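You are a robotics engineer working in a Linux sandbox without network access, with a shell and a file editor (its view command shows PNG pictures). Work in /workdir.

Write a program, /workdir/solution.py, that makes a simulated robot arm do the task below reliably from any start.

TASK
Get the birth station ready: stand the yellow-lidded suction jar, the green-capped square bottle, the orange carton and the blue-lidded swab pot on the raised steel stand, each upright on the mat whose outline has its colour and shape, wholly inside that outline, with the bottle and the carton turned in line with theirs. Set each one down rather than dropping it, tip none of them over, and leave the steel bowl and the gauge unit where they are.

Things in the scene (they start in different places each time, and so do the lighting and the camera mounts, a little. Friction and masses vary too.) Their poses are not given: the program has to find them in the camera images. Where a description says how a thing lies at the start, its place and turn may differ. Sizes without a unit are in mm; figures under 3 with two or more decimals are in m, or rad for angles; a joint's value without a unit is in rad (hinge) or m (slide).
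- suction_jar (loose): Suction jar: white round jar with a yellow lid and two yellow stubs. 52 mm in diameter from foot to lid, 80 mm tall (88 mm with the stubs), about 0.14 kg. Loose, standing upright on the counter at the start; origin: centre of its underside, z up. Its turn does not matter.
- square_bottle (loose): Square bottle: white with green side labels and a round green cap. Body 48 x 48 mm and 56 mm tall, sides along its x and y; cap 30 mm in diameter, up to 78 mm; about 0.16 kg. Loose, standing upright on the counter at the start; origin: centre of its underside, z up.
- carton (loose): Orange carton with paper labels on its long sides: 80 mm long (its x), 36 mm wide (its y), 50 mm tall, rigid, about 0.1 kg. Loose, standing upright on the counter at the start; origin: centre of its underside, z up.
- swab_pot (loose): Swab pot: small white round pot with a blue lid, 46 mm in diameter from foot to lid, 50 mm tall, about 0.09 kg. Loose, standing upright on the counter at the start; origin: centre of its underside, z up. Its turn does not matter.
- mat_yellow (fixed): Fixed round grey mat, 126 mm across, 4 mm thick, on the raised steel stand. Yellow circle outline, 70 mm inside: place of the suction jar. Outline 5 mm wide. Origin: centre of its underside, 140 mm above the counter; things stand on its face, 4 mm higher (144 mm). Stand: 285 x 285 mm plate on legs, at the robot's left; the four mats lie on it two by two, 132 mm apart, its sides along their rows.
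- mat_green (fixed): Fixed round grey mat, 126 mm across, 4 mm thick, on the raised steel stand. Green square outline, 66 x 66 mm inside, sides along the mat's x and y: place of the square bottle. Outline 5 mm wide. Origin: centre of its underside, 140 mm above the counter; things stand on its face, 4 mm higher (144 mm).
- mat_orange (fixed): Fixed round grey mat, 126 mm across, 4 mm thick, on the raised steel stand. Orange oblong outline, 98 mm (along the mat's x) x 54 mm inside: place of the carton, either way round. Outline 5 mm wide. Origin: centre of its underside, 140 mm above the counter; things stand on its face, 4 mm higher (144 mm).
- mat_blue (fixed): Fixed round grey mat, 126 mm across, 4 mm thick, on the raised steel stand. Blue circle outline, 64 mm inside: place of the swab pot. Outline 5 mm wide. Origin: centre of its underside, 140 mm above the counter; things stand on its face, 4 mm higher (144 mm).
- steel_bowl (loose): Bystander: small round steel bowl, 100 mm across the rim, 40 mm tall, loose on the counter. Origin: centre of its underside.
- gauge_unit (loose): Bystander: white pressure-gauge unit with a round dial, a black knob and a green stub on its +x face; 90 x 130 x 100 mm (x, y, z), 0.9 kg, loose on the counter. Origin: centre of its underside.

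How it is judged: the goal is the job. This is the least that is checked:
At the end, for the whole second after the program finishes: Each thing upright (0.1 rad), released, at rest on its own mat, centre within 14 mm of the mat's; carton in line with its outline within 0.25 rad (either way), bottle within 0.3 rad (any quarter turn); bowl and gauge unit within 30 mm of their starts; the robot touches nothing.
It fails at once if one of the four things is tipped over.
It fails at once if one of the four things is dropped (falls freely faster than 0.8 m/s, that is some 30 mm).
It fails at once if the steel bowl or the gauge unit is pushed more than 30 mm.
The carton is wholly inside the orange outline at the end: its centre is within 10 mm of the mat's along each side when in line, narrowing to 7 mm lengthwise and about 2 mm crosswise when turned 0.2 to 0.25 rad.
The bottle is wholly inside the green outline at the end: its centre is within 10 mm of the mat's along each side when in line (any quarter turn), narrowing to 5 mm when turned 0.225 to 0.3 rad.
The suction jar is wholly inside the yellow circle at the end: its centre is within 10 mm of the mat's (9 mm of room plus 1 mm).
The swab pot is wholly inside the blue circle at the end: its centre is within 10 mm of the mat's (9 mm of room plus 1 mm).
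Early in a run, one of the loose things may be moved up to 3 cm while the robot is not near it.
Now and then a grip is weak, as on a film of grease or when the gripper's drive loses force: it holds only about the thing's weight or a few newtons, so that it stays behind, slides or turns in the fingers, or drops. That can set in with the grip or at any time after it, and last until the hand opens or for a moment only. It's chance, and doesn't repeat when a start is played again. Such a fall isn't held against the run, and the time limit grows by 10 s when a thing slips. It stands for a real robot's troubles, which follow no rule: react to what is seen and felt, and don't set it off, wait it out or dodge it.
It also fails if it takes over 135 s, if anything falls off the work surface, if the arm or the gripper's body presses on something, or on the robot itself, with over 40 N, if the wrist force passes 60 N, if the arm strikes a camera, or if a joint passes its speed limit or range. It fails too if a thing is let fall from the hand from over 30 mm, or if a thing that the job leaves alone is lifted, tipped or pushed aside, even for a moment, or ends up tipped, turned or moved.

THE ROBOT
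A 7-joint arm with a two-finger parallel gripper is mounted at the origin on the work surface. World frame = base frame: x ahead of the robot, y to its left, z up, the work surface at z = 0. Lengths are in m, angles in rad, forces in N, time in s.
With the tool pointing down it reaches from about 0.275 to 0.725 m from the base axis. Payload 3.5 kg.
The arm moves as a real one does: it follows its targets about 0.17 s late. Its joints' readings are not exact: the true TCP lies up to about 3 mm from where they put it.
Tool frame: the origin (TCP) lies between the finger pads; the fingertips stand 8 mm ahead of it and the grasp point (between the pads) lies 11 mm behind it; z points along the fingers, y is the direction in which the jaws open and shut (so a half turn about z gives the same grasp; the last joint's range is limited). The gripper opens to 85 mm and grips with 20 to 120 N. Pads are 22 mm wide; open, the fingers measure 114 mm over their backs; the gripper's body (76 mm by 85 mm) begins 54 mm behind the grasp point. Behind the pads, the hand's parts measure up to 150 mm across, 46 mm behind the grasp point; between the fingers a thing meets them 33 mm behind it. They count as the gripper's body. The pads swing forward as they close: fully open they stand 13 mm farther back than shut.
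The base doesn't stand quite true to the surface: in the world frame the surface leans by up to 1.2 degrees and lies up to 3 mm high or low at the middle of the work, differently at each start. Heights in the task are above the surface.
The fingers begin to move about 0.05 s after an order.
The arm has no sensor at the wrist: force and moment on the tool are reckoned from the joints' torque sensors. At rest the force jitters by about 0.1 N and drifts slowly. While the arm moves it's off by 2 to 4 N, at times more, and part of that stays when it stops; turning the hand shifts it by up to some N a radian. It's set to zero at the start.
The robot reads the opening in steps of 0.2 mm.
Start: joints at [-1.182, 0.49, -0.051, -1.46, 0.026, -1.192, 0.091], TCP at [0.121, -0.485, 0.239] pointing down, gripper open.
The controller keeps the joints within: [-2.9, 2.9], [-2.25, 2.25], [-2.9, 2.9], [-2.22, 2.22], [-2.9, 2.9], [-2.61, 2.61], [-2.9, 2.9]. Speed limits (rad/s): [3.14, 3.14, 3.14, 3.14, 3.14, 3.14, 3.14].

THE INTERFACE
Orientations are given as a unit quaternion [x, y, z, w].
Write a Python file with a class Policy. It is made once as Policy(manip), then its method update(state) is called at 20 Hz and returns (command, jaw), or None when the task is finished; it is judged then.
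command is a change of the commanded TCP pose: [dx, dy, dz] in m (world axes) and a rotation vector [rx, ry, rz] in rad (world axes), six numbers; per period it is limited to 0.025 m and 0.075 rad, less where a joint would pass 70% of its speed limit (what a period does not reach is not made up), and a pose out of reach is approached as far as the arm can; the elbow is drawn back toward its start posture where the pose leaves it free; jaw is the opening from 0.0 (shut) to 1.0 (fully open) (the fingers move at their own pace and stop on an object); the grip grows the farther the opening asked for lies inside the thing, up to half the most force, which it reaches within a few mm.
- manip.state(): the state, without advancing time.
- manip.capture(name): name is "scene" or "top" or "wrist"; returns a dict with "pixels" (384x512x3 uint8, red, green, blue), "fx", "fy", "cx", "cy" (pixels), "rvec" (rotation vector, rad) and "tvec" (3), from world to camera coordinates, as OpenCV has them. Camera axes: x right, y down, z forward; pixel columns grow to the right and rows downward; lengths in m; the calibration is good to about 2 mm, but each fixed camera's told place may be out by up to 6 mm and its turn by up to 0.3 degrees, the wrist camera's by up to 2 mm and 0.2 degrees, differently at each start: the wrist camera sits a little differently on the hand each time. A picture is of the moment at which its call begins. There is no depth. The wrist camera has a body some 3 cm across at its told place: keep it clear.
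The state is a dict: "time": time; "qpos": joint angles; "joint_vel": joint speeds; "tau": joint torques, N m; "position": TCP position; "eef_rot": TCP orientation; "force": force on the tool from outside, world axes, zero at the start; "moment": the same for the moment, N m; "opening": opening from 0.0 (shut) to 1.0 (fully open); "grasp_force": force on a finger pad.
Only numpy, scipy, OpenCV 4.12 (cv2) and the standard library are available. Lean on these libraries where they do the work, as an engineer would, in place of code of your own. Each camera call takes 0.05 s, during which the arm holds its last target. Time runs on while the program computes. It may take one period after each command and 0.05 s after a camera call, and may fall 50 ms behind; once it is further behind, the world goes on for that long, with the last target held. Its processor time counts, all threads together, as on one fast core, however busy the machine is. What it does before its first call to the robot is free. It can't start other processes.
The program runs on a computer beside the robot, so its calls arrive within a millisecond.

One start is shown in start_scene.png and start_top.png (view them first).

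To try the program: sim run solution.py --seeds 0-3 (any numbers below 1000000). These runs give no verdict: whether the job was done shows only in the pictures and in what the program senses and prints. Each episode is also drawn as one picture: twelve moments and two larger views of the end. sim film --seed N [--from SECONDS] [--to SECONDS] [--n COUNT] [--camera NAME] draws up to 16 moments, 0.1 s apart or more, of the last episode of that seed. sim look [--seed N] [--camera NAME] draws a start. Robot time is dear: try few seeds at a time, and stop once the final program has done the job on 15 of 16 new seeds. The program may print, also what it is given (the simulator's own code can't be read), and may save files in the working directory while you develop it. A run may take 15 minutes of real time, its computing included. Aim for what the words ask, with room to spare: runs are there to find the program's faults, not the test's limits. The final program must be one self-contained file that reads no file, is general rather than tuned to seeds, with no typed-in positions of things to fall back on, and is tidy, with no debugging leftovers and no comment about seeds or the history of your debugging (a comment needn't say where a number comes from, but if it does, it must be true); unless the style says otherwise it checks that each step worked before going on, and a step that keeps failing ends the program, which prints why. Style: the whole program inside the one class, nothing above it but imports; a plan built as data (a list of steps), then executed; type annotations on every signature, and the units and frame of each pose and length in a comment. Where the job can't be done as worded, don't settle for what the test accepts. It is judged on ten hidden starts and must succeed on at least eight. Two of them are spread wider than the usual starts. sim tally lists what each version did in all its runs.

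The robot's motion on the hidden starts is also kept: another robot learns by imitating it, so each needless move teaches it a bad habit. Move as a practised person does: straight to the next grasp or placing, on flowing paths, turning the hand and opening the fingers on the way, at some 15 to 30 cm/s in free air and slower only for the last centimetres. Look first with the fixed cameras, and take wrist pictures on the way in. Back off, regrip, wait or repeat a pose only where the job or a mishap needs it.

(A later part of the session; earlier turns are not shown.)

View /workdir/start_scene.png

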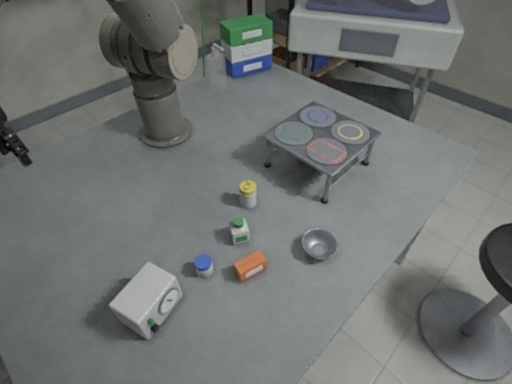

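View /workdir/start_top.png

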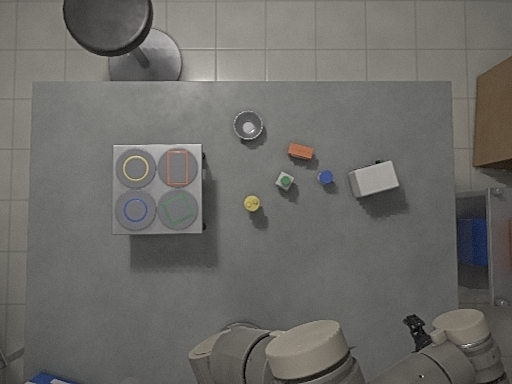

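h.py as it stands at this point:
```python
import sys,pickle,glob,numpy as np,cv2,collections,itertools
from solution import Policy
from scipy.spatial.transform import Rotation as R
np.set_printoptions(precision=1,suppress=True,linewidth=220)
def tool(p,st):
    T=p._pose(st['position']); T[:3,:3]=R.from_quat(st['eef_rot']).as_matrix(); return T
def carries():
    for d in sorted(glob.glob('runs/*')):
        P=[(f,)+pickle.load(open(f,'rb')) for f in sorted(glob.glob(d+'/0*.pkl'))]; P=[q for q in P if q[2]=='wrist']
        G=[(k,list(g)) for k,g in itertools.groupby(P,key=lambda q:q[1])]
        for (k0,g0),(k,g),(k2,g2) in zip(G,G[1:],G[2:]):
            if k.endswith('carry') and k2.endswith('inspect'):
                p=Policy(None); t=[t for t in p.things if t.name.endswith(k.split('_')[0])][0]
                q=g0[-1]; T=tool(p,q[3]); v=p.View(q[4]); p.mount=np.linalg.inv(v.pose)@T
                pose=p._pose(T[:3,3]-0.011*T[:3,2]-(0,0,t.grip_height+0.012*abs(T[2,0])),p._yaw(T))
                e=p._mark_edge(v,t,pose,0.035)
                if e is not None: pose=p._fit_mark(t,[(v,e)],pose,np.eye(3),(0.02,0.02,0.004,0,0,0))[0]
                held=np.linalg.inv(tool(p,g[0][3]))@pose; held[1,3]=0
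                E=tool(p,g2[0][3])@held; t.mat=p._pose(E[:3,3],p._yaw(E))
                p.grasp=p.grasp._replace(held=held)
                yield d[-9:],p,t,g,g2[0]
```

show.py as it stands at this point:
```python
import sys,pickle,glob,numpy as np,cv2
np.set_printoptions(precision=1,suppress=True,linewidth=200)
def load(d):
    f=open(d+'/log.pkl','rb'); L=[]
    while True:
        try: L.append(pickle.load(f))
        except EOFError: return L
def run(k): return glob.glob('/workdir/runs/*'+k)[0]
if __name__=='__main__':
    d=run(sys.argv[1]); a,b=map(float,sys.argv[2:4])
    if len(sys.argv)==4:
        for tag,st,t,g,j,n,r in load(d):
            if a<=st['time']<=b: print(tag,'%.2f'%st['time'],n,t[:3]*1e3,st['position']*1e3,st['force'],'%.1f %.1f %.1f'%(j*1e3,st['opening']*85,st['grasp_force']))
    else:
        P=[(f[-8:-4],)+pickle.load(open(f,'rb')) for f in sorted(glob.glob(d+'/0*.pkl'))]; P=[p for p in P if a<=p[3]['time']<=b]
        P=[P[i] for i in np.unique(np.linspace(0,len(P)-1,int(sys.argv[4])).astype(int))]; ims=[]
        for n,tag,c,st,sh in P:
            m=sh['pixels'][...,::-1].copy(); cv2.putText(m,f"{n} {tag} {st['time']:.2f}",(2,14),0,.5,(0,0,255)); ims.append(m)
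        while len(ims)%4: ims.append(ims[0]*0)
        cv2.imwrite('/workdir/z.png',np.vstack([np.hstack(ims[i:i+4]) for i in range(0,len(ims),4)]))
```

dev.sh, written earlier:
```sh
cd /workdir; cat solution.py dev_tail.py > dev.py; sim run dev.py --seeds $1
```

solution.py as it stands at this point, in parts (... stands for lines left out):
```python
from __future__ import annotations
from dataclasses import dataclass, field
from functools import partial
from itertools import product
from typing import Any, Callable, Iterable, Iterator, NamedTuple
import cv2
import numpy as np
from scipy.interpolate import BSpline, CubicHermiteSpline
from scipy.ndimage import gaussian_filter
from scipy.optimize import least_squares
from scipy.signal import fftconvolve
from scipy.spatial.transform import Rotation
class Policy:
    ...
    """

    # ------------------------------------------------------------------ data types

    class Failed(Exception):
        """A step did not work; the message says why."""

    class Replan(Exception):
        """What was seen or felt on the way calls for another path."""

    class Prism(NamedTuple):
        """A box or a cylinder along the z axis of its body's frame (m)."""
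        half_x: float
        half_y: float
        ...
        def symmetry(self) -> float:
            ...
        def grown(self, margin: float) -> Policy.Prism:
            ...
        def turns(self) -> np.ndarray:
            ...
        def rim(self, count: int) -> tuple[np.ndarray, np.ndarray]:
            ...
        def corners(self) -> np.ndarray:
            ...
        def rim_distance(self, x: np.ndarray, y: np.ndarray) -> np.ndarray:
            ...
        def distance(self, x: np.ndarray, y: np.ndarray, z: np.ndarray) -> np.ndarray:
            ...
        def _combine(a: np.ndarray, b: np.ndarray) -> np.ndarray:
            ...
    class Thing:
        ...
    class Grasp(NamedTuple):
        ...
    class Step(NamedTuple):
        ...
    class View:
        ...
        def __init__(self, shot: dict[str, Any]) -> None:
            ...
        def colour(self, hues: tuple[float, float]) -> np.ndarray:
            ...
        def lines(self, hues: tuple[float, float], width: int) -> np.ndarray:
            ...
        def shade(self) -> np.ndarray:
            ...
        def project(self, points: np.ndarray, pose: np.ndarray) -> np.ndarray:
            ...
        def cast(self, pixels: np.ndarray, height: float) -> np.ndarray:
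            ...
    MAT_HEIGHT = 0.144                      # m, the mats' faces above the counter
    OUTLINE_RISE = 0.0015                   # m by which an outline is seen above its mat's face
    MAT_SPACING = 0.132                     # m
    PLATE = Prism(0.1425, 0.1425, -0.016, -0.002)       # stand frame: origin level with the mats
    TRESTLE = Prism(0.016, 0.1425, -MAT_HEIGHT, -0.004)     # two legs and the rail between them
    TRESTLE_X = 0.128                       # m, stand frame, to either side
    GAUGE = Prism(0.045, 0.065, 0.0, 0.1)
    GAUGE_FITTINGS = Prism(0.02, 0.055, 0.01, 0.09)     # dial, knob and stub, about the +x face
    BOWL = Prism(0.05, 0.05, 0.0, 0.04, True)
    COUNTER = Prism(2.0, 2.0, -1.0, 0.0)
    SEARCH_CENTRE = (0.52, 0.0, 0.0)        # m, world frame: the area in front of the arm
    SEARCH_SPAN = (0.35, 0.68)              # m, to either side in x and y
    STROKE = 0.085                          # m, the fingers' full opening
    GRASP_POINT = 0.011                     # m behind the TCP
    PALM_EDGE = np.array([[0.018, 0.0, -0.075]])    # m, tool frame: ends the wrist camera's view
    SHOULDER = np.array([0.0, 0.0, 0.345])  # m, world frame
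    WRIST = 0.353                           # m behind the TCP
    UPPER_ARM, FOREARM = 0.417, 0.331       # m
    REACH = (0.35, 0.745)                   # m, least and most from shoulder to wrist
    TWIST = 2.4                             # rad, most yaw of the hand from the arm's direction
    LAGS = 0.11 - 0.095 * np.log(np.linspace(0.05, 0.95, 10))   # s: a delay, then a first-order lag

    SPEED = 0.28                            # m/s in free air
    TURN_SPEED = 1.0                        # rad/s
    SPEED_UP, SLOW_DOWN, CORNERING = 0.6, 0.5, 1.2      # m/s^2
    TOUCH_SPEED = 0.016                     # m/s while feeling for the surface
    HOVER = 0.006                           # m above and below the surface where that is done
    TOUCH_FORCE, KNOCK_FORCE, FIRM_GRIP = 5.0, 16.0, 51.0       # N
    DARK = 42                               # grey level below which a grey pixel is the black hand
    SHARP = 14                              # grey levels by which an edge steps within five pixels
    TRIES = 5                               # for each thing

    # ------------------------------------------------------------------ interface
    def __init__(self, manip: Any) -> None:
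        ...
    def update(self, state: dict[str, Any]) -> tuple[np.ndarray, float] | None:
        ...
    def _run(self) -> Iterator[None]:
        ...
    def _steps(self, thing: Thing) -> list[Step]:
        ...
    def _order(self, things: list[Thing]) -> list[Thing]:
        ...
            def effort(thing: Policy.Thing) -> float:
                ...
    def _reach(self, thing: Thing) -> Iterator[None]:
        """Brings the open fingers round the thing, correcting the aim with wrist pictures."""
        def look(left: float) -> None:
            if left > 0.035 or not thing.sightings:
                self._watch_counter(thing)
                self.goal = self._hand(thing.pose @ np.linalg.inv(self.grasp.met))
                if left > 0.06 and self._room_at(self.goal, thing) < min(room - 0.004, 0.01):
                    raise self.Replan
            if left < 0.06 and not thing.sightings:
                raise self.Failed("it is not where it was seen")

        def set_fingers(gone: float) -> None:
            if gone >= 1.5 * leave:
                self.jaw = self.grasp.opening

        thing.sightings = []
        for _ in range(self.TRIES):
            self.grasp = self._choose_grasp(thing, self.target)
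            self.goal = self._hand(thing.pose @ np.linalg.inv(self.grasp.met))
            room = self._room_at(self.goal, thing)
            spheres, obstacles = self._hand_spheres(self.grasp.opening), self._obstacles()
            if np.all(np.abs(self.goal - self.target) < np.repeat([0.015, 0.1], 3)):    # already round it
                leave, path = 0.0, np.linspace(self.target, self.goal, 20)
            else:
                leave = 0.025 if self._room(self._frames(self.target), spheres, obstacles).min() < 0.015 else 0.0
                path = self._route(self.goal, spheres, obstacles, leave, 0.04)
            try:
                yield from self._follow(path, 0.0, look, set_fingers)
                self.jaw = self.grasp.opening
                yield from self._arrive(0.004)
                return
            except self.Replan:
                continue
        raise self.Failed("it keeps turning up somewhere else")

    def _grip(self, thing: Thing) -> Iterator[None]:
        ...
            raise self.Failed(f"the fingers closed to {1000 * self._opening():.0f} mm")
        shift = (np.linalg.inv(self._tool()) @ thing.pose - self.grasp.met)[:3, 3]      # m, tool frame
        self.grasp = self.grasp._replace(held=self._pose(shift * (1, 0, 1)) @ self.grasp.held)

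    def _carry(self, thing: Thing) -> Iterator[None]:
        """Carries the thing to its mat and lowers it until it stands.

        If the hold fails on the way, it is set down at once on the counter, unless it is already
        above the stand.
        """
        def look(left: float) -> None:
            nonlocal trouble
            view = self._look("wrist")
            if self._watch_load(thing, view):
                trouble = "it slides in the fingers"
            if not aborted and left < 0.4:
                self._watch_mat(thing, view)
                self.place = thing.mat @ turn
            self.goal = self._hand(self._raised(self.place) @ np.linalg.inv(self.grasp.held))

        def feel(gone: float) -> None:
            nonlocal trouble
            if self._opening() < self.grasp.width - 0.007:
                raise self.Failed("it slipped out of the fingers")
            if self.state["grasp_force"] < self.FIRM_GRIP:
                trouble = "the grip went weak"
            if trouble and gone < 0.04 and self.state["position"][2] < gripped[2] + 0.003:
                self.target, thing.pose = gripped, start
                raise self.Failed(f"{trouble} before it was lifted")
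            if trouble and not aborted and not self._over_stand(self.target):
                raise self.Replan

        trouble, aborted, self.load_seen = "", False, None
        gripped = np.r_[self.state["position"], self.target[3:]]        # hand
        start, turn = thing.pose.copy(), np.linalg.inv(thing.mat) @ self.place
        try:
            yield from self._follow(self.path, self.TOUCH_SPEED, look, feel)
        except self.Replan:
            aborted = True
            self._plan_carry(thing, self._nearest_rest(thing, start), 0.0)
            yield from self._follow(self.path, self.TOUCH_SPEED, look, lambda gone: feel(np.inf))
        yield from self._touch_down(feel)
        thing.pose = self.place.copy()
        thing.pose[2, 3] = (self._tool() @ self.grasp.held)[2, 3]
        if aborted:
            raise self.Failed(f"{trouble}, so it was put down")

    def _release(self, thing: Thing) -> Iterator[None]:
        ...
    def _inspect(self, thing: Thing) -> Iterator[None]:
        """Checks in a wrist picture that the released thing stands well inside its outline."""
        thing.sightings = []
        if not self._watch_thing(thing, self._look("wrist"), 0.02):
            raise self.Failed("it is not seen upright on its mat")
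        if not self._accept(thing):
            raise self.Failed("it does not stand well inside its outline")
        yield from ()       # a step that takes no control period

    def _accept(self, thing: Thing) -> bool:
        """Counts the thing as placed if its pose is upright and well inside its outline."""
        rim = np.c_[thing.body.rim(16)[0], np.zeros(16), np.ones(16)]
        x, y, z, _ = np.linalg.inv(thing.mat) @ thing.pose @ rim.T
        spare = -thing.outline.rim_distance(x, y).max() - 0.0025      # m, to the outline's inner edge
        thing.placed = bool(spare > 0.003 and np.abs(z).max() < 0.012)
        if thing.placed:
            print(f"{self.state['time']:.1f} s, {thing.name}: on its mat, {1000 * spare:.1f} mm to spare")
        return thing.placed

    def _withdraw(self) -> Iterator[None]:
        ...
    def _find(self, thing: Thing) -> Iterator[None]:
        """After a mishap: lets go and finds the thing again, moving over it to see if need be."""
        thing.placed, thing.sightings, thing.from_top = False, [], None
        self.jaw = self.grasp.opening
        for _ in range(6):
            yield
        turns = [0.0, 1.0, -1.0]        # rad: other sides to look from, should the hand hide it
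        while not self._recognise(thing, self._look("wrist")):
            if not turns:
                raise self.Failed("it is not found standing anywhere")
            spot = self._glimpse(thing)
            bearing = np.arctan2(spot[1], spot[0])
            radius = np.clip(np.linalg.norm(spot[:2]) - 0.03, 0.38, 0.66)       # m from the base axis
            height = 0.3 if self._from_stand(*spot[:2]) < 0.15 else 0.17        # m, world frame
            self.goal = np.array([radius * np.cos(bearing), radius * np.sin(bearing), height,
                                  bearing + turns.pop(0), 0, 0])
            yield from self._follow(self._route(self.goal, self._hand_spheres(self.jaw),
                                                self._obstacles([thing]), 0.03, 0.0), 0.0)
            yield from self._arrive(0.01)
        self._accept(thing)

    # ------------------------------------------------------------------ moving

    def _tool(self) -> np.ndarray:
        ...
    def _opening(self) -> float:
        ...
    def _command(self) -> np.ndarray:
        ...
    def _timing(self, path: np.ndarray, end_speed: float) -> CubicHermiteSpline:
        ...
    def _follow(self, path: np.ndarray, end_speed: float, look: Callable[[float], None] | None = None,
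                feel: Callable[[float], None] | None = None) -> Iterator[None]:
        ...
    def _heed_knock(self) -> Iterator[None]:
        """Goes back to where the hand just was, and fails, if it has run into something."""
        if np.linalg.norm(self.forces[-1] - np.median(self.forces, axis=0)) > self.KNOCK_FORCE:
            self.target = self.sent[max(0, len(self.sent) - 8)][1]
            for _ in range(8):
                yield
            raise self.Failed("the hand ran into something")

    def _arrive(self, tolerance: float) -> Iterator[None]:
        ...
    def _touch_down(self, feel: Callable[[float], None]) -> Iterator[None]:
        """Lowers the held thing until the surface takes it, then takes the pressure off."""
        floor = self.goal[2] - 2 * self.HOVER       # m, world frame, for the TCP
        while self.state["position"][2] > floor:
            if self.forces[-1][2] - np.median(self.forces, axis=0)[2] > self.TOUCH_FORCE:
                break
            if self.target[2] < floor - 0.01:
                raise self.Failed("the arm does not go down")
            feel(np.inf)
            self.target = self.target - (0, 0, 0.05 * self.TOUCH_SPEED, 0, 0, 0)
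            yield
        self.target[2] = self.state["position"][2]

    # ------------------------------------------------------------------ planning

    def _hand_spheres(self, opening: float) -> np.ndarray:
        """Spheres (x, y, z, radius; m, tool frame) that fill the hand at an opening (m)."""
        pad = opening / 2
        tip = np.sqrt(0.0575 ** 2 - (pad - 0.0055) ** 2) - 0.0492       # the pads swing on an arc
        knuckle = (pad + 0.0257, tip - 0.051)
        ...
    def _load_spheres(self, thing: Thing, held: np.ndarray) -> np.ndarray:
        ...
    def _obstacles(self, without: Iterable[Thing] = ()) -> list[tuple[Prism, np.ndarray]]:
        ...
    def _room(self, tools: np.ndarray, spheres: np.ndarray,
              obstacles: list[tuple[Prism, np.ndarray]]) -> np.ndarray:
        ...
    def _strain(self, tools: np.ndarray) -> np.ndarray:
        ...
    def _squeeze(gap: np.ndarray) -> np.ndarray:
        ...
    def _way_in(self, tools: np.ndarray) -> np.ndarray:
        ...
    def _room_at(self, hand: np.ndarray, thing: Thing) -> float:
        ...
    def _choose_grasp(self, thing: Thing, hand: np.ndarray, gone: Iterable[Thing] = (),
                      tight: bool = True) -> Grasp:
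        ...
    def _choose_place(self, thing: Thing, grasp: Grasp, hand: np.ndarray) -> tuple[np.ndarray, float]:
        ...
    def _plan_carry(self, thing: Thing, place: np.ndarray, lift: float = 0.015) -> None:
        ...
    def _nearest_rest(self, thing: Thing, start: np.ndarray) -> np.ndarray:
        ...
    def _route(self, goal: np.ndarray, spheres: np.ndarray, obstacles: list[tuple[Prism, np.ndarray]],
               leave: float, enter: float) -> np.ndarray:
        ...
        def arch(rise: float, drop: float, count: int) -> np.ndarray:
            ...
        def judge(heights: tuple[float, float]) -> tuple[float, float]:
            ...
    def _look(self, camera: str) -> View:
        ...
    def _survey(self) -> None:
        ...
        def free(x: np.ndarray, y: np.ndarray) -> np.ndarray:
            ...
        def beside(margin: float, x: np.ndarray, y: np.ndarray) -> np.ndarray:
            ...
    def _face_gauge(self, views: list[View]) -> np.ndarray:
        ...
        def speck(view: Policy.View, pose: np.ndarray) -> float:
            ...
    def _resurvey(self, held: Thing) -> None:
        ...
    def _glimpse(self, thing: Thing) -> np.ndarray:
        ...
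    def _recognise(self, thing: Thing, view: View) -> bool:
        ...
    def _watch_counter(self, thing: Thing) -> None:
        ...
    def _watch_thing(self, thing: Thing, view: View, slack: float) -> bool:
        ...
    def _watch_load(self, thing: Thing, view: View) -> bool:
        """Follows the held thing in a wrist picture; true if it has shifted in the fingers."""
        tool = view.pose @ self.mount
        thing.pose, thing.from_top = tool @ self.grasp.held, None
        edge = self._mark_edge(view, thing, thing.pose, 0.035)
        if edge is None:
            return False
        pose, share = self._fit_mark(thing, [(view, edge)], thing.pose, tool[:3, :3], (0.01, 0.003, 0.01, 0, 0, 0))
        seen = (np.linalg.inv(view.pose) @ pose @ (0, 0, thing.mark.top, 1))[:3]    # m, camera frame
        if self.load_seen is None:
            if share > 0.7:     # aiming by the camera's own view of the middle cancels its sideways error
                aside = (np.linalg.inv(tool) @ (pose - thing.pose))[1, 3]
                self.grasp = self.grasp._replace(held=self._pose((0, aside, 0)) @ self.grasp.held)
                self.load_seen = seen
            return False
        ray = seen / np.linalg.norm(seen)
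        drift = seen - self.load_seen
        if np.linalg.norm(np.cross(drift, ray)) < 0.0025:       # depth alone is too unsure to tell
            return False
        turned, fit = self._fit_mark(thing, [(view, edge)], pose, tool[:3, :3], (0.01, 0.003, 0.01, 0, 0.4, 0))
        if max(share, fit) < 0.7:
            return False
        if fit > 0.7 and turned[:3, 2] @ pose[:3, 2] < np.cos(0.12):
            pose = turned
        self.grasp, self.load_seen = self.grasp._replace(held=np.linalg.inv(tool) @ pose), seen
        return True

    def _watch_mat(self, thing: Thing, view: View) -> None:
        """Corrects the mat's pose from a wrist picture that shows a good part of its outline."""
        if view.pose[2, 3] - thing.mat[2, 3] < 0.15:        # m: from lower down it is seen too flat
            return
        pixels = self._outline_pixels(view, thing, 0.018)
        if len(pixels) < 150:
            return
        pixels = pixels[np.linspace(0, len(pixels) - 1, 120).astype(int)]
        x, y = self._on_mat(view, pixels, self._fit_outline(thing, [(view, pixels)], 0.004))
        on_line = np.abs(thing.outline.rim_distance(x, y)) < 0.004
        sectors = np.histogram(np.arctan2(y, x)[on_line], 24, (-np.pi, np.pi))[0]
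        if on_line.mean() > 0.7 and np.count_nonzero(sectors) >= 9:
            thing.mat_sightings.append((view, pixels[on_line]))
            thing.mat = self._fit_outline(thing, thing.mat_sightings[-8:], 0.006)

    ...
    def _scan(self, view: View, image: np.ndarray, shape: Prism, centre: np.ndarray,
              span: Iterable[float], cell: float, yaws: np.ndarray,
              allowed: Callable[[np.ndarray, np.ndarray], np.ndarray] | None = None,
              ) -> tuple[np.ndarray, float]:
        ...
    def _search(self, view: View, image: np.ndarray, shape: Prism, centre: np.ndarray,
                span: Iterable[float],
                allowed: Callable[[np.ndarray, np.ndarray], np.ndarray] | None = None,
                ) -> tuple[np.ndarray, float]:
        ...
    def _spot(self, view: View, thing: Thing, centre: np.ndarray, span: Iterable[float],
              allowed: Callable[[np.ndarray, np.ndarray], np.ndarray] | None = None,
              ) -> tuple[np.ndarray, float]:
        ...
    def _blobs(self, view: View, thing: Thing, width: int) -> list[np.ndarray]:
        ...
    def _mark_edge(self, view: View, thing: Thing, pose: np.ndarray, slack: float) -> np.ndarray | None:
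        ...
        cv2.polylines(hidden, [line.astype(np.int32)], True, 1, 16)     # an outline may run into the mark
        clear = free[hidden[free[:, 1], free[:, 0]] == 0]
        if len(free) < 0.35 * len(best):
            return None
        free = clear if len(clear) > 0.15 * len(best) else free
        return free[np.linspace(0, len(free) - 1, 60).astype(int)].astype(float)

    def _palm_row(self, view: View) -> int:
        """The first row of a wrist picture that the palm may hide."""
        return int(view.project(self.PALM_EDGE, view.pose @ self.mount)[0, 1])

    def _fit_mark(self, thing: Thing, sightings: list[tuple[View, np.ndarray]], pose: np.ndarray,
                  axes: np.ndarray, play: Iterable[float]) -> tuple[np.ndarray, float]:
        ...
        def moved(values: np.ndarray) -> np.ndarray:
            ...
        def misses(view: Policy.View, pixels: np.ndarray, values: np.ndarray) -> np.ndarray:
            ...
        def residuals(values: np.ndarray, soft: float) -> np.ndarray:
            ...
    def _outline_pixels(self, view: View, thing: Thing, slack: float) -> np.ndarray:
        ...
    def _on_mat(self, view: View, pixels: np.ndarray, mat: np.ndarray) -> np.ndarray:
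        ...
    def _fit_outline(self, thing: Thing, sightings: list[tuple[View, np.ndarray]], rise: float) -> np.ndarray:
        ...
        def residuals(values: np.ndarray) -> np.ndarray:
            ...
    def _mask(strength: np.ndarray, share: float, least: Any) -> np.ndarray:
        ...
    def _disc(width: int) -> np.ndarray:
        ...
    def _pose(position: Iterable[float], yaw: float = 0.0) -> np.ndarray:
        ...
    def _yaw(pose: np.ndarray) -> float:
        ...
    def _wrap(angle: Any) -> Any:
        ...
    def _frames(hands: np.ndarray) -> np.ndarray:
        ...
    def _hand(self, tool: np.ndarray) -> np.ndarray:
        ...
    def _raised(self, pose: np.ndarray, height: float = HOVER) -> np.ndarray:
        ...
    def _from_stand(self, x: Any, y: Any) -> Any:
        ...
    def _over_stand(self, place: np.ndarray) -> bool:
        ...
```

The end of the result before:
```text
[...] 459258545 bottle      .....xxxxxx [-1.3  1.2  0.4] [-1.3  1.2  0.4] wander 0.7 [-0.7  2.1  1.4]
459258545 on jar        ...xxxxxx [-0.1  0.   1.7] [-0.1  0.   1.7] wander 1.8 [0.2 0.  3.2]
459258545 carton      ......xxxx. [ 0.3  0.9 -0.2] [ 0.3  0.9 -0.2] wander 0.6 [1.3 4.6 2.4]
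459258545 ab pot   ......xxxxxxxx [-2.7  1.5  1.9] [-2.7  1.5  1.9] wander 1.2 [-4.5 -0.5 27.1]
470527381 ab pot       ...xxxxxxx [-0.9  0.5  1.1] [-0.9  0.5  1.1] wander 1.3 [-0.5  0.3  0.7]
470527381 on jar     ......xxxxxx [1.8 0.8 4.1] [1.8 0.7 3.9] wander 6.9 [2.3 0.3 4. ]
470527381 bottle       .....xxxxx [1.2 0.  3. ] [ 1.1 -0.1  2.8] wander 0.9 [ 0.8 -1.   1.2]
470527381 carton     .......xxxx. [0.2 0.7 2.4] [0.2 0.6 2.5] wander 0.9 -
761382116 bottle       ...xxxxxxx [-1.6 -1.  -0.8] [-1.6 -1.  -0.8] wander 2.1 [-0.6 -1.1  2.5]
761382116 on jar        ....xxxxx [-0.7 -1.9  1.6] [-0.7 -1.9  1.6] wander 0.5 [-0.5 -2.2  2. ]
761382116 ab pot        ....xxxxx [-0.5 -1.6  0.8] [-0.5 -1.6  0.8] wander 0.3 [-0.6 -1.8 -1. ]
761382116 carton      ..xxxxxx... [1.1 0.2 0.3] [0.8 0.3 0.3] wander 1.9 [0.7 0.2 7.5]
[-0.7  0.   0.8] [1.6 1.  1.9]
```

```bash
cd /workdir && python3 - <<'E'
exec(open('/workdir/ed.py').read())
rep("thing.mat[2, 3] < 0.15:        #","thing.mat[2, 3] < 0.17:        #")
between('''        ray = seen / np.linalg.norm(seen)''','''        self.grasp, self.load_seen = self.grasp._replace(held=np.linalg.inv(tool)''','''        drift = np.cross(seen - self.load_seen, seen / np.linalg.norm(seen))    # m, across the line of sight
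        if np.linalg.norm(drift) < 0.0045:
            return False
        turned, fit = self._fit_mark(thing, [(view, edge)], pose, tool[:3, :3], (0.01, 0.003, 0.01, 0, 0.4, 0))
        if max(share, fit) < 0.8:
            return False
        if fit > 0.8 and turned[:3, 2] @ pose[:3, 2] < np.cos(0.12):
            pose = turned
''')
between('''        thing.sightings = []
        if not self._watch_thing(thing, self._look("wrist"), 0.02):
            raise''','''        if not self._accept''','''        thing.sightings, view = [], self._look("wrist")
        if not (self._watch_thing(thing, view, 0.02) or self._shows_mark(view, thing)):
            raise self.Failed("it is not seen upright on its mat")
''')
rep('''    def _palm_row(''','''    def _shows_mark(self, view: View, thing: Thing) -> bool:
        """Whether the mark's colour, however pale, fills the place in a wrist picture where it should be."""
        inside = np.zeros(view.hue.shape, np.uint8)
        hull = cv2.convexHull(view.project(thing.mark.corners(), thing.pose).astype(np.int32))
        cv2.fillConvexPoly(inside, hull, 1)
        inside[self._palm_row(view):] = 0
        return np.count_nonzero(inside * view.colour(thing.hues) > 4) > 0.8 * np.count_nonzero(inside)

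    def _palm_row(''')
rep("spare > 0.003 and","spare > 0.002 and")
between('''        floor = self.goal[2] - 2 * self.HOVER''','''    # ------------------------------------------------------------------ planning''','''        floor = self.goal[2] - self.HOVER - 0.018       # m, world frame, for the TCP
        while self.forces[-1][2] - np.median(self.forces, axis=0)[2] < self.TOUCH_FORCE:
            if self.target[2] < floor:
                raise self.Failed("no surface is felt under it")
            feel(np.inf)
            self.target = self.target - (0, 0, 0.05 * self.TOUCH_SPEED, 0, 0, 0)
            yield
        self.target[2] = self.state["position"][2]

''')
rep("# m above and below the surface where that is done","# m above the surface where that begins")
rep('''        while not self._recognise(thing, self._look("wrist")):
''','''        while not self._recognise(thing, view := self._look("wrist")):
''')
rep('''            yield from self._arrive(0.01)
        self._accept(thing)
''','''            yield from self._arrive(0.01)
        thing.mat_sightings = []        # thing and mat from one picture, so that their errors cancel
        self._watch_mat(thing, view)
        self._accept(thing)
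''')
save()
E
cat > t16.py <<'E'
from h import *
for d,p,t,g,ins in carries():
    v=p.View(ins[4]); out=[]
    for dx,dy in((0,0),(.003,0),(-.003,0),(.012,0),(-.012,0),(0,.012)):
        t.pose=t.mat@p._pose((dx,dy,0))
        inside = np.zeros(v.hue.shape, np.uint8)
        cv2.fillConvexPoly(inside, cv2.convexHull(v.project(t.mark.corners(), t.pose).astype(np.int32)), 1); inside[p._palm_row(v):] = 0
        out.append(100*np.count_nonzero(inside * v.colour(t.hues) > 4)/np.count_nonzero(inside))
    print(d,t.name[-6:],np.round(out))
E
OMP_NUM_THREADS=1 python3 t16.py | sort -k2,3 | awk '{printf "%s | ", $0; if(NR%3==0) print ""}'; for r in 459258545 761382116 470527381; do python3 - $r <<'E'
import sys
from show import *
L=load(run(sys.argv[1]))
for i,l in enumerate(L):
    if l[0].endswith('release') and L[i-1][0].endswith('carry'): print(l[0],np.array([m[1]['force'][2] for m in L[i-7:i+4]]))
E
done
```

```text
064556646 ab pot [100.  97. 100.  77.  96.  79.] | 071798772 ab pot [100.  97.  99.  75.  92.  77.] | 080985741 ab pot [100.  96.  99.  74.  91.  77.] | 
080985741 ab pot [100. 100.  95.  81.  93.  85.] | 100114789 ab pot [100.  97. 100.  75.  96.  81.] | 188710079 ab pot [100.  95. 100.  74.  95.  78.] | 
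199080233 ab pot [100.  97. 100.  76.  95.  76.] | 435626875 ab pot [100.  98.  99.  82.  94.  76.] | 459258545 ab pot [100.  97. 100.  92.  91.  96.] | 
459337621 ab pot [100.  97.  99.  76.  93.  79.] | 470527381 ab pot [100.  96.  99.  75.  94.  80.] | 562296243 ab pot [100. 100.  97.  79.  90.  78.] | 
606245624 ab pot [100.  99.  97.  77.  91.  76.] | 618049887 ab pot [100.  96.  99.  80.  95.  80.] | 638407348 ab pot [100.  96.  99.  74.  93.  75.] | 
724703292 ab pot [100.  97. 100.  76.  95.  80.] | 761382116 ab pot [100.  97.  99.  75.  95.  74.] | 921440708 ab pot [100.  99. 100.  78.  99.  82.] | 
064556646 bottle [100. 100.  98.  71.  95.  63.] | 080985741 bottle [100.  95.  98.  64.  93.  62.] | 606245624 bottle [100.  96.  99.  65.  96.  58.] | 
618049887 bottle [100. 100.  97.  95.  92.  81.] | 638407348 bottle [100.  95.  97.  65.  91.  60.] | 724703292 bottle [100.  96.  98.  67.  92.  65.] | 
435626875 bottle [96. 93. 87. 62. 68. 57.] | 435626875 bottle [97. 92. 97. 65. 96. 55.] | 071798772 bottle [98. 91. 97. 62. 93. 61.] | 
188710079 bottle [98. 90. 98. 60. 97. 59.] | 435626875 bottle [98. 91. 98. 61. 94. 54.] | 459337621 bottle [98. 89. 97. 59. 93. 57.] | 
470527381 bottle [98. 90. 96. 59. 90. 57.] | 921440708 bottle [98. 96. 97. 66. 94. 56.] | 100114789 bottle [99. 95. 96. 65. 91. 61.] | 
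199080233 bottle [99. 98. 94. 67. 88. 58.] | 459258545 bottle [99. 98. 96. 69. 88. 63.] | 562296243 bottle [99. 94. 99. 64. 96. 61.] | 
761382116 bottle [99. 98. 96. 69. 91. 55.] | 188710079 carton [ 99.  99. 100.  96. 100.  78.] | 724703292 carton [ 98. 100.  95.  91.  95.  80.] | 
071798772 carton [100.  99. 100.  94. 100.  84.] | 080985741 carton [100.  98. 100.  93. 100.  83.] | 100114789 carton [100. 100. 100.  96. 100.  87.] | 
199080233 carton [100.  97. 100.  93. 100.  84.] | 435626875 carton [100.  99. 100.  95. 100.  80.] | 459258545 carton [100.  96. 100.  90. 100.  86.] | 
470527381 carton [100.  98. 100.  96. 100.  89.] | 562296243 carton [100. 100. 100.  98. 100.  92.] | 606245624 carton [100.  98. 100.  93. 100.  85.] | 
618049887 carton [100. 100. 100.  97. 100.  86.] | 638407348 carton [100. 100. 100.  97. 100.  82.] | 921440708 carton [100.  99. 100.  94. 100.  89.] | 
064556646 carton [97. 95. 97. 91. 98. 93.] | 638407348 carton [98. 97. 98. 97. 98. 76.] | 761382116 carton [98. 99. 97. 91. 97. 82.] | 
064556646 on jar [100. 100.  99.  97.  93.  83.] | 071798772 on jar [100.  99.  99.  96.  95.  83.] | 080985741 on jar [100. 100.  99.  95.  94.  81.] | 
100114789 on jar [100.  99.  99.  95.  94.  82.] | 188710079 on jar [100. 100.  98.  96.  92.  80.] | 199080233 on jar [ 99. 100.  97.  96.  91.  77.] | 
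435626875 on jar [ 99.  98. 100.  93.  97.  78.] | 435626875 on jar [88. 85. 89. 71. 87. 62.] | 459258545 on jar [99. 98. 98. 92. 94. 82.] | 
459337621 on jar [100.  99. 100.  95.  96.  83.] | 470527381 on jar [100.  99. 100.  96.  96.  84.] | 562296243 on jar [100.  98.  98.  86.  94.  78.] | 
606245624 on jar [100. 100. 100.  95.  95.  78.] | 618049887 on jar [100.  99.  99.  96.  94.  83.] | 638407348 on jar [100. 100.  98.  96.  92.  81.] | 
724703292 on jar [98. 92. 98. 73. 92. 76.] | 761382116 on jar [100.  97.  99.  90.  96.  76.] | 921440708 on jar [100.  99.  98.  95.  94.  76.] | 
bottle_release [ 2.6  1.8  0.7  1.4  0.1  0.5  0.2 10.1 22.   1.5  1.7]
jar_release [ 1.1  1.5  1.2  1.2  1.1  0.9  5.9 13.6 16.9  0.6  1.5]
carton_release [ 1.4  1.5  2.   1.9  2.4  1.6  0.9 12.8 10.6  1.2  1.4]
pot_release [ 1.6  1.3  1.   1.   0.8  0.2  0.8  7.9 14.8  0.7  0.8]
bottle_release [-0.5 -0.4  0.2 -0.4 -1.1 -0.3  3.5 17.2 24.6 -0.6  1. ]
jar_release [-0.9 -0.4 -0.1  0.2 -0.5 -0.6  1.8  6.7 14.9 -0.9 -0.4]
pot_release [ 0.1  0.1 -0.  -0.2  0.5 -0.5 -0.5  7.7 16.1  0.5  1. ]
carton_release [-1.  -0.3 -0.9 -1.6 -0.1 -0.5  2.9 11.5 13.9 -0.3 -1.8]
pot_release [-0.3  0.2  0.4  0.9  0.3 -0.7 -0.8 15.5  8.5  0.2  1.2]
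jar_release [ 0.8  0.6  0.9  0.8  0.2  0.6  0.2  9.1 16.  -0.2  0.9]
bottle_release [-0.7 -0.6 -0.9 -1.1 -0.9 -0.6  1.9 12.9 17.   1.3  2.8]
carton_release [-2.  -0.9 -0.9 -0.9 -0.1 -0.8 -1.   9.1 11.7 -0.5 -0.4]
```

```bash
cd /workdir && python3 - <<'E'
exec(open('/workdir/ed.py').read())
rep("> 4) > 0.8 * np.count","> 4) > 0.9 * np.count")
rep('''    class Replan(Exception):''','''    class Knock(Failed):
        """The hand, or what it holds, ran into something."""

    class Replan(Exception):''')
rep('raise self.Failed("the hand ran into something")','raise self.Knock("the hand ran into something")')
rep('''        except self.Replan:
            aborted = True
''','''        except (self.Replan, self.Knock) as reason:
            trouble, aborted = str(reason), True
''')
rep('''not self._over_stand(self.target):
                raise self.Replan
''','''not self._over_stand(self.target):
                raise self.Replan(trouble)
''')
rep('''        If the hold fails on the way, it is set down at once on the counter, unless it is already
        above the stand.
''','''        After a knock it is set down on the counter; so too, at once, if the hold fails before it
        is above the stand.
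''')
save()
E
bash dev.sh 196,136,129,212 2>&1 | grep -v "_grip hand"
```

```text
seed 196: ran (34.95 s, 1.9 s of it while the program computed)
  peaks (forces smoothed over 0.04 s; joint_speed as a share of its limit): {'wrist_N': 20.14, 'joint_speed': 0.32}
  printed:
    /workdir/runs/1799220101240491035
       8.45 jar_carry hand [ 0.428  0.263  0.202 -0.524 -0.    -0.   ] cost 0.3 held [-0.7  1.5 52.4] n 5 4 dz -1.6
    8.7 s, suction jar: on its mat, 7.3 mm to spare
       8.70 jar_inspect hand [ 0.428  0.263  0.202 -0.524 -0.    -0.   ] cost 0.3 held [-0.7  1.5 52.4] n 1 4 ('err', array([ 1.6, -0.3, -1.5]), 15.0)
       16.17 pot_carry hand [ 0.559  0.278  0.17  -0.     0.    -0.   ] cost 0.2 held [-0.6  1.2 19.7] n 6 4 dz -1.4
    16.4 s, swab pot: on its mat, 5.4 mm to spare
       16.42 pot_inspect hand [ 0.559  0.278  0.17  -0.     0.    -0.   ] cost 0.2 held [-0.6  1.2 19.7] n 1 4 ('err', array([3.6, 0.3, 1.3]), 0.0)
       23.00 carton_carry hand [ 0.41   0.393  0.173  0.057 -0.    -0.   ] cost 0.4 held [-0.1  1.4 17.2] n 7 6 dz 2.7
    23.2 s, carton: on its mat, 7.0 mm to spare
       23.25 carton_inspect hand [ 0.41   0.393  0.173  0.057 -0.    -0.   ] cost 0.4 held [-0.1  1.4 17.2] n 1 6 ('err', array([1.8, 0.9, 0.2]), 0.5)
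       32.55 bottle_carry hand [ 0.545  0.409  0.196 -0.985 -0.2   -0.   ] cost 1.2 held [-11.7   1.8  40.5] n 7 3 dz -0.7
    32.8 s, square bottle: on its mat, 7.0 mm to spare
       32.80 bottle_inspect hand [ 0.545  0.409  0.196 -0.985 -0.2   -0.   ] cost 1.2 held [-11.7   1.8  40.5] n 1 3 ('err', array([ 0.6, -1.3, -1.6]), -1.7)
    All four things stand on their mats.
seed 136: ran (32.32 s, 1.47 s of it while the program computed)
  peaks (forces smoothed over 0.04 s; joint_speed as a share of its limit): {'wrist_N': 14.19, 'joint_speed': 0.25}
  printed:
    /workdir/runs/1799220100606388955
       7.57 jar_carry hand [ 0.46   0.157  0.196 -0.524  0.    -0.   ] cost 0.2 held [ 0.6 -1.7 50.5] n 6 5 dz -1.2
    7.8 s, suction jar: on its mat, 7.0 mm to spare
       7.82 jar_inspect hand [ 0.46   0.157  0.196 -0.524  0.    -0.   ] cost 0.2 held [ 0.6 -1.7 50.5] n 1 5 ('err', array([ 1.8, -0.8, -2.1]), 0.0)
       13.62 pot_carry hand [ 0.599  0.283  0.166 -0.262  0.    -0.   ] cost 0.2 held [-0.6 -1.7 18.4] n 7 5 dz -0.4
    13.9 s, swab pot: on its mat, 6.5 mm to spare
       13.87 pot_inspect hand [ 0.599  0.283  0.166 -0.262  0.    -0.   ] cost 0.2 held [-0.6 -1.7 18.4] n 1 5 ('err', array([2.5, 0.3, 0.5]), 0.0)
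       22.22 bottle_carry hand [ 0.467  0.288  0.185 -0.523  0.    -0.   ] cost 0.8 held [-1.3 -1.7 38.5] n 4 5 dz -1.0
    22.5 s, square bottle: on its mat, 8.7 mm to spare
       22.47 bottle_inspect hand [ 0.467  0.288  0.185 -0.523  0.    -0.   ] cost 0.8 held [-1.3 -1.7 38.5] n 1 5 ('err', array([ 0.3,  0.3, -1.1]), -0.0)
       29.92 carton_carry hand [ 0.593  0.151  0.164  0.139 -0.    -0.   ] cost 1.1 held [-0.1 -1.5 18.6] n 7 4 dz -0.7
    30.2 s, carton: on its mat, 8.3 mm to spare
       30.17 carton_inspect hand [ 0.593  0.151  0.164  0.139 -0.    -0.   ] cost 1.1 held [-0.1 -1.5 18.6] n 1 4 ('err', array([ 0.2,  0.3, -0.8]), 0.6)
    All four things stand on their mats.
seed 129: ran (31.36 s, 1.06 s of it while the program computed)
  peaks (forces smoothed over 0.04 s; joint_speed as a share of its limit): {'wrist_N': 16.05, 'joint_speed': 0.52}
  printed:
    /workdir/runs/1799220100579108933
       7.71 jar_carry hand [ 0.409  0.204  0.199 -0.524 -0.    -0.   ] cost 0.3 held [-0.9 -0.8 53.5] n 4 4 dz -2.4
    8.0 s, suction jar: on its mat, 7.3 mm to spare
       7.96 jar_inspect hand [ 0.409  0.204  0.199 -0.524 -0.    -0.   ] cost 0.3 held [-0.9 -0.8 53.5] n 1 4 ('err', array([ 1.6, -0.6, -1. ]), 15.0)
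       15.16 bottle_carry hand [ 0.542  0.22   0.189 -0.807  0.    -0.   ] cost 0.3 held [-1.9 -0.4 41.2] n 4 3 dz -3.4
    15.4 s, square bottle: on its mat, 6.8 mm to spare
       15.41 bottle_inspect hand [ 0.542  0.22   0.189 -0.807  0.    -0.   ] cost 0.3 held [-1.9 -0.4 41.2] n 1 3 ('err', array([ 0.5, -2.2, -0.7]), 0.0)
       23.01 carton_carry hand [ 0.555  0.088  0.177  0.462  0.    -0.   ] cost 1.8 held [-1.1 -0.5 29.3] n 5 5 dz 0.3
    23.3 s, carton: on its mat, 7.3 mm to spare
       23.26 carton_inspect hand [ 0.555  0.088  0.177  0.462  0.    -0.   ] cost 1.8 held [-1.1 -0.5 29.3] n 1 5 ('err', array([ 1.5,  0.2, -0.4]), -0.5)
       28.91 pot_carry hand [ 0.421  0.078  0.17  -0.785  0.4   -0.   ] cost 1.6 held [13.  -0.9 20.1] n 8 3 dz 1.2
    29.2 s, swab pot: on its mat, 6.8 mm to spare
       29.16 pot_inspect hand [ 0.421  0.078  0.17  -0.785  0.4   -0.   ] cost 1.6 held [13.  -0.9 20.1] n 1 3 ('err', array([ 1.7, -1.5,  2.6]), 15.0)
    All four things stand on their mats.
seed 212: ran (30.73 s, 0.93 s of it while the program computed)
  peaks (forces smoothed over 0.04 s; joint_speed as a share of its limit): {'wrist_N': 14.08, 'joint_speed': 0.43}
  printed:
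    /workdir/runs/1799220101950005061
       7.68 bottle_carry hand [ 0.534  0.234  0.187 -0.791  0.    -0.   ] cost 0.3 held [ 0.6 -1.1 38.2] n 7 7 dz -2.2
    7.9 s, square bottle: on its mat, 7.3 mm to spare
       7.93 bottle_inspect hand [ 0.534  0.234  0.187 -0.791  0.    -0.   ] cost 0.3 held [ 0.6 -1.1 38.2] n 1 7 ('err', array([ 0.6, -1.7, -2. ]), 0.0)
       14.53 jar_carry hand [ 0.669  0.242  0.207 -0.524 -0.2   -0.   ] cost 0.8 held [-15.6  -0.9  54.2] n 6 7 dz -2.3
    14.8 s, suction jar: on its mat, 8.0 mm to spare
       14.78 jar_inspect hand [ 0.669  0.242  0.207 -0.524 -0.2   -0.   ] cost 0.8 held [-15.6  -0.9  54.2] n 1 7 ('err', array([ 1. , -0. , -3.7]), 0.0)
       21.68 carton_carry hand [ 0.677  0.11   0.171  0.52   0.    -0.   ] cost 1.4 held [-0.7 -1.2 19.1] n 5 3 dz 0.4
    21.9 s, carton: on its mat, 8.1 mm to spare
       21.93 carton_inspect hand [ 0.677  0.11   0.171  0.52   0.    -0.   ] cost 1.4 held [-0.7 -1.2 19.1] n 1 3 ('err', array([ 0.8, -0.3, -0.5]), -0.4)
       28.33 pot_carry hand [ 0.543  0.105  0.178 -0.785  0.6   -0.   ] cost 2.4 held [20.6 -0.5 20.7] n 7 3 dz -1.8
    28.6 s, swab pot: on its mat, 5.8 mm to spare
       28.58 pot_inspect hand [ 0.543  0.105  0.178 -0.785  0.6   -0.   ] cost 2.4 held [20.6 -0.5 20.7] n 1 3 ('err', array([ 3.1, -0.8, -0.3]), 15.0)
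    All four things stand on their mats.
seed 129 drawn, picture: /workdir/pics/film_42_129.png
seed 136 drawn, picture: /workdir/pics/film_42_136.png
seed 196 drawn, picture: /workdir/pics/film_42_196.png
seed 212 drawn, picture: /workdir/pics/film_42_212.png
4 run
```

View /workdir/pics/film_42_212.png

```bash
cd /workdir && cat ev.py; python3 ev.py; awk 'length>115{print FILENAME": "FNR": "length}' solution.py; python3 -m pyflakes solution.py 2>&1 | head
```

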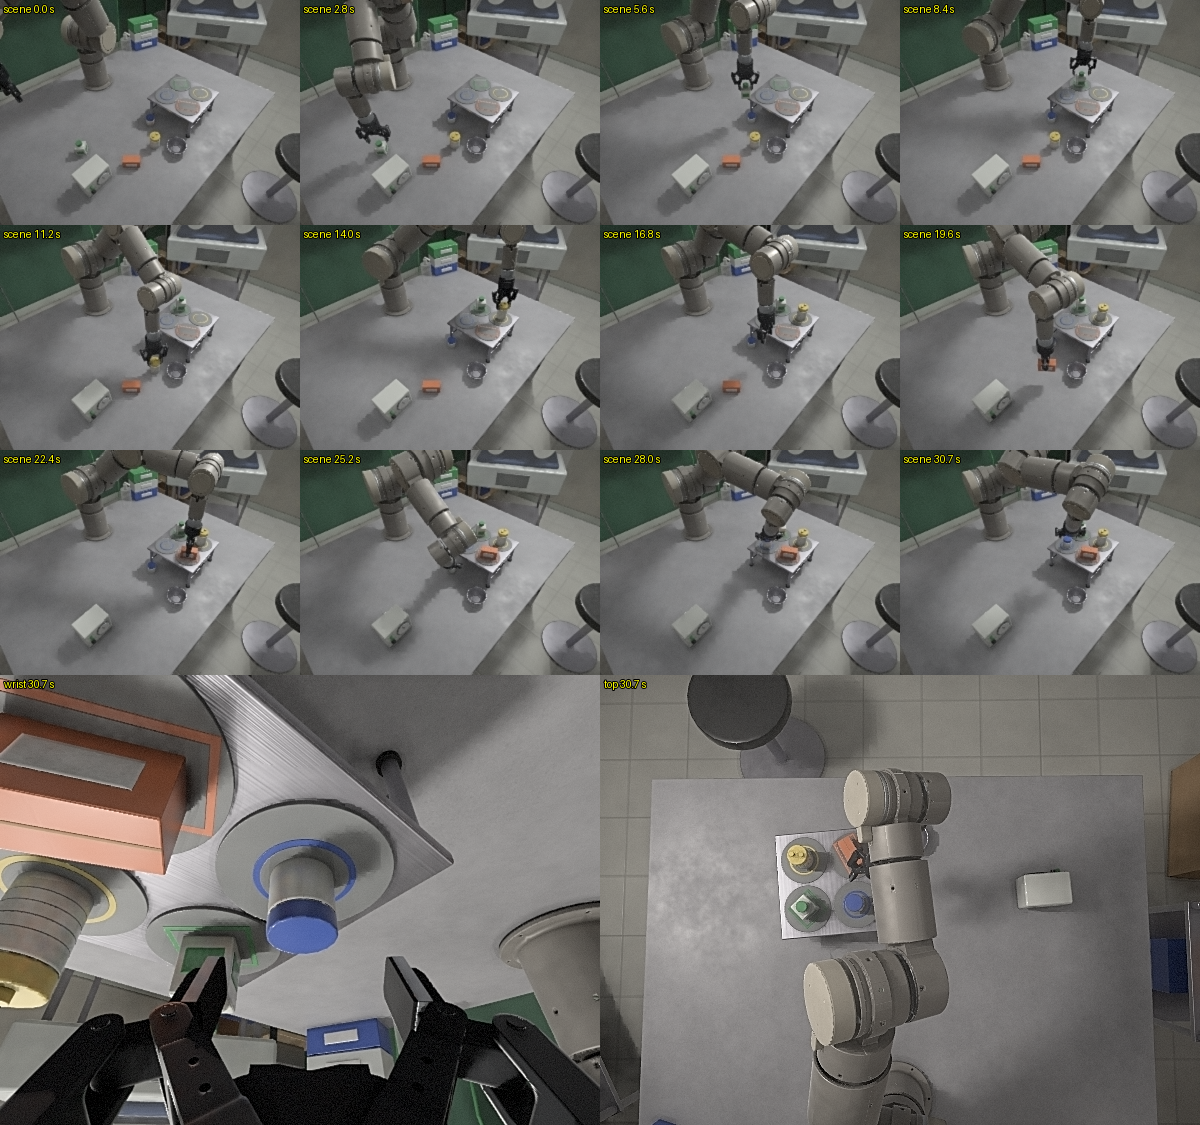

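```text
from show import *
for d in sorted(glob.glob('runs/*')):
    L=load(d); firm=None; z=0
    for i,l in enumerate(L):
        st=l[1]
        if l[4]>st['opening']*.085-.002: firm=None; continue
        if firm is None and st['grasp_force']>50: firm=st['time']; z=st['position'][2]
        if firm and st['grasp_force']<50 and firm>0:
            print(d[-6:],l[0],'t %.2f onset %.2f rise %.0f'%(st['time'],st['time']-firm,1e3*(st['position'][2]-z)),[round(x[1]['grasp_force']) for x in L[i:i+24:2]]); firm=-1
440708 bottle_carry t 17.45 onset 0.25 rise -0 [47, 8, 0, 0, 0, 0, 0, 0, 57, 64, 64, 64]
114789 pot_carry t 13.53 onset 0.25 rise 0 [47, 16, 0, 0, 0, 0, 0, 0, 0, 0, 0, 0]
245624 jar_carry t 10.61 onset 0.30 rise -0 [47, 40, 40, 40, 40, 40, 40, 40, 40, 39, 40, 40]
626875 jar_carry t 18.91 onset 1.85 rise 1 [33, 11, 10, 61, 0, 0, 0, 0, 0, 0, 0, 0]
solution.py: 614: 116
solution.py: 905: 116
```

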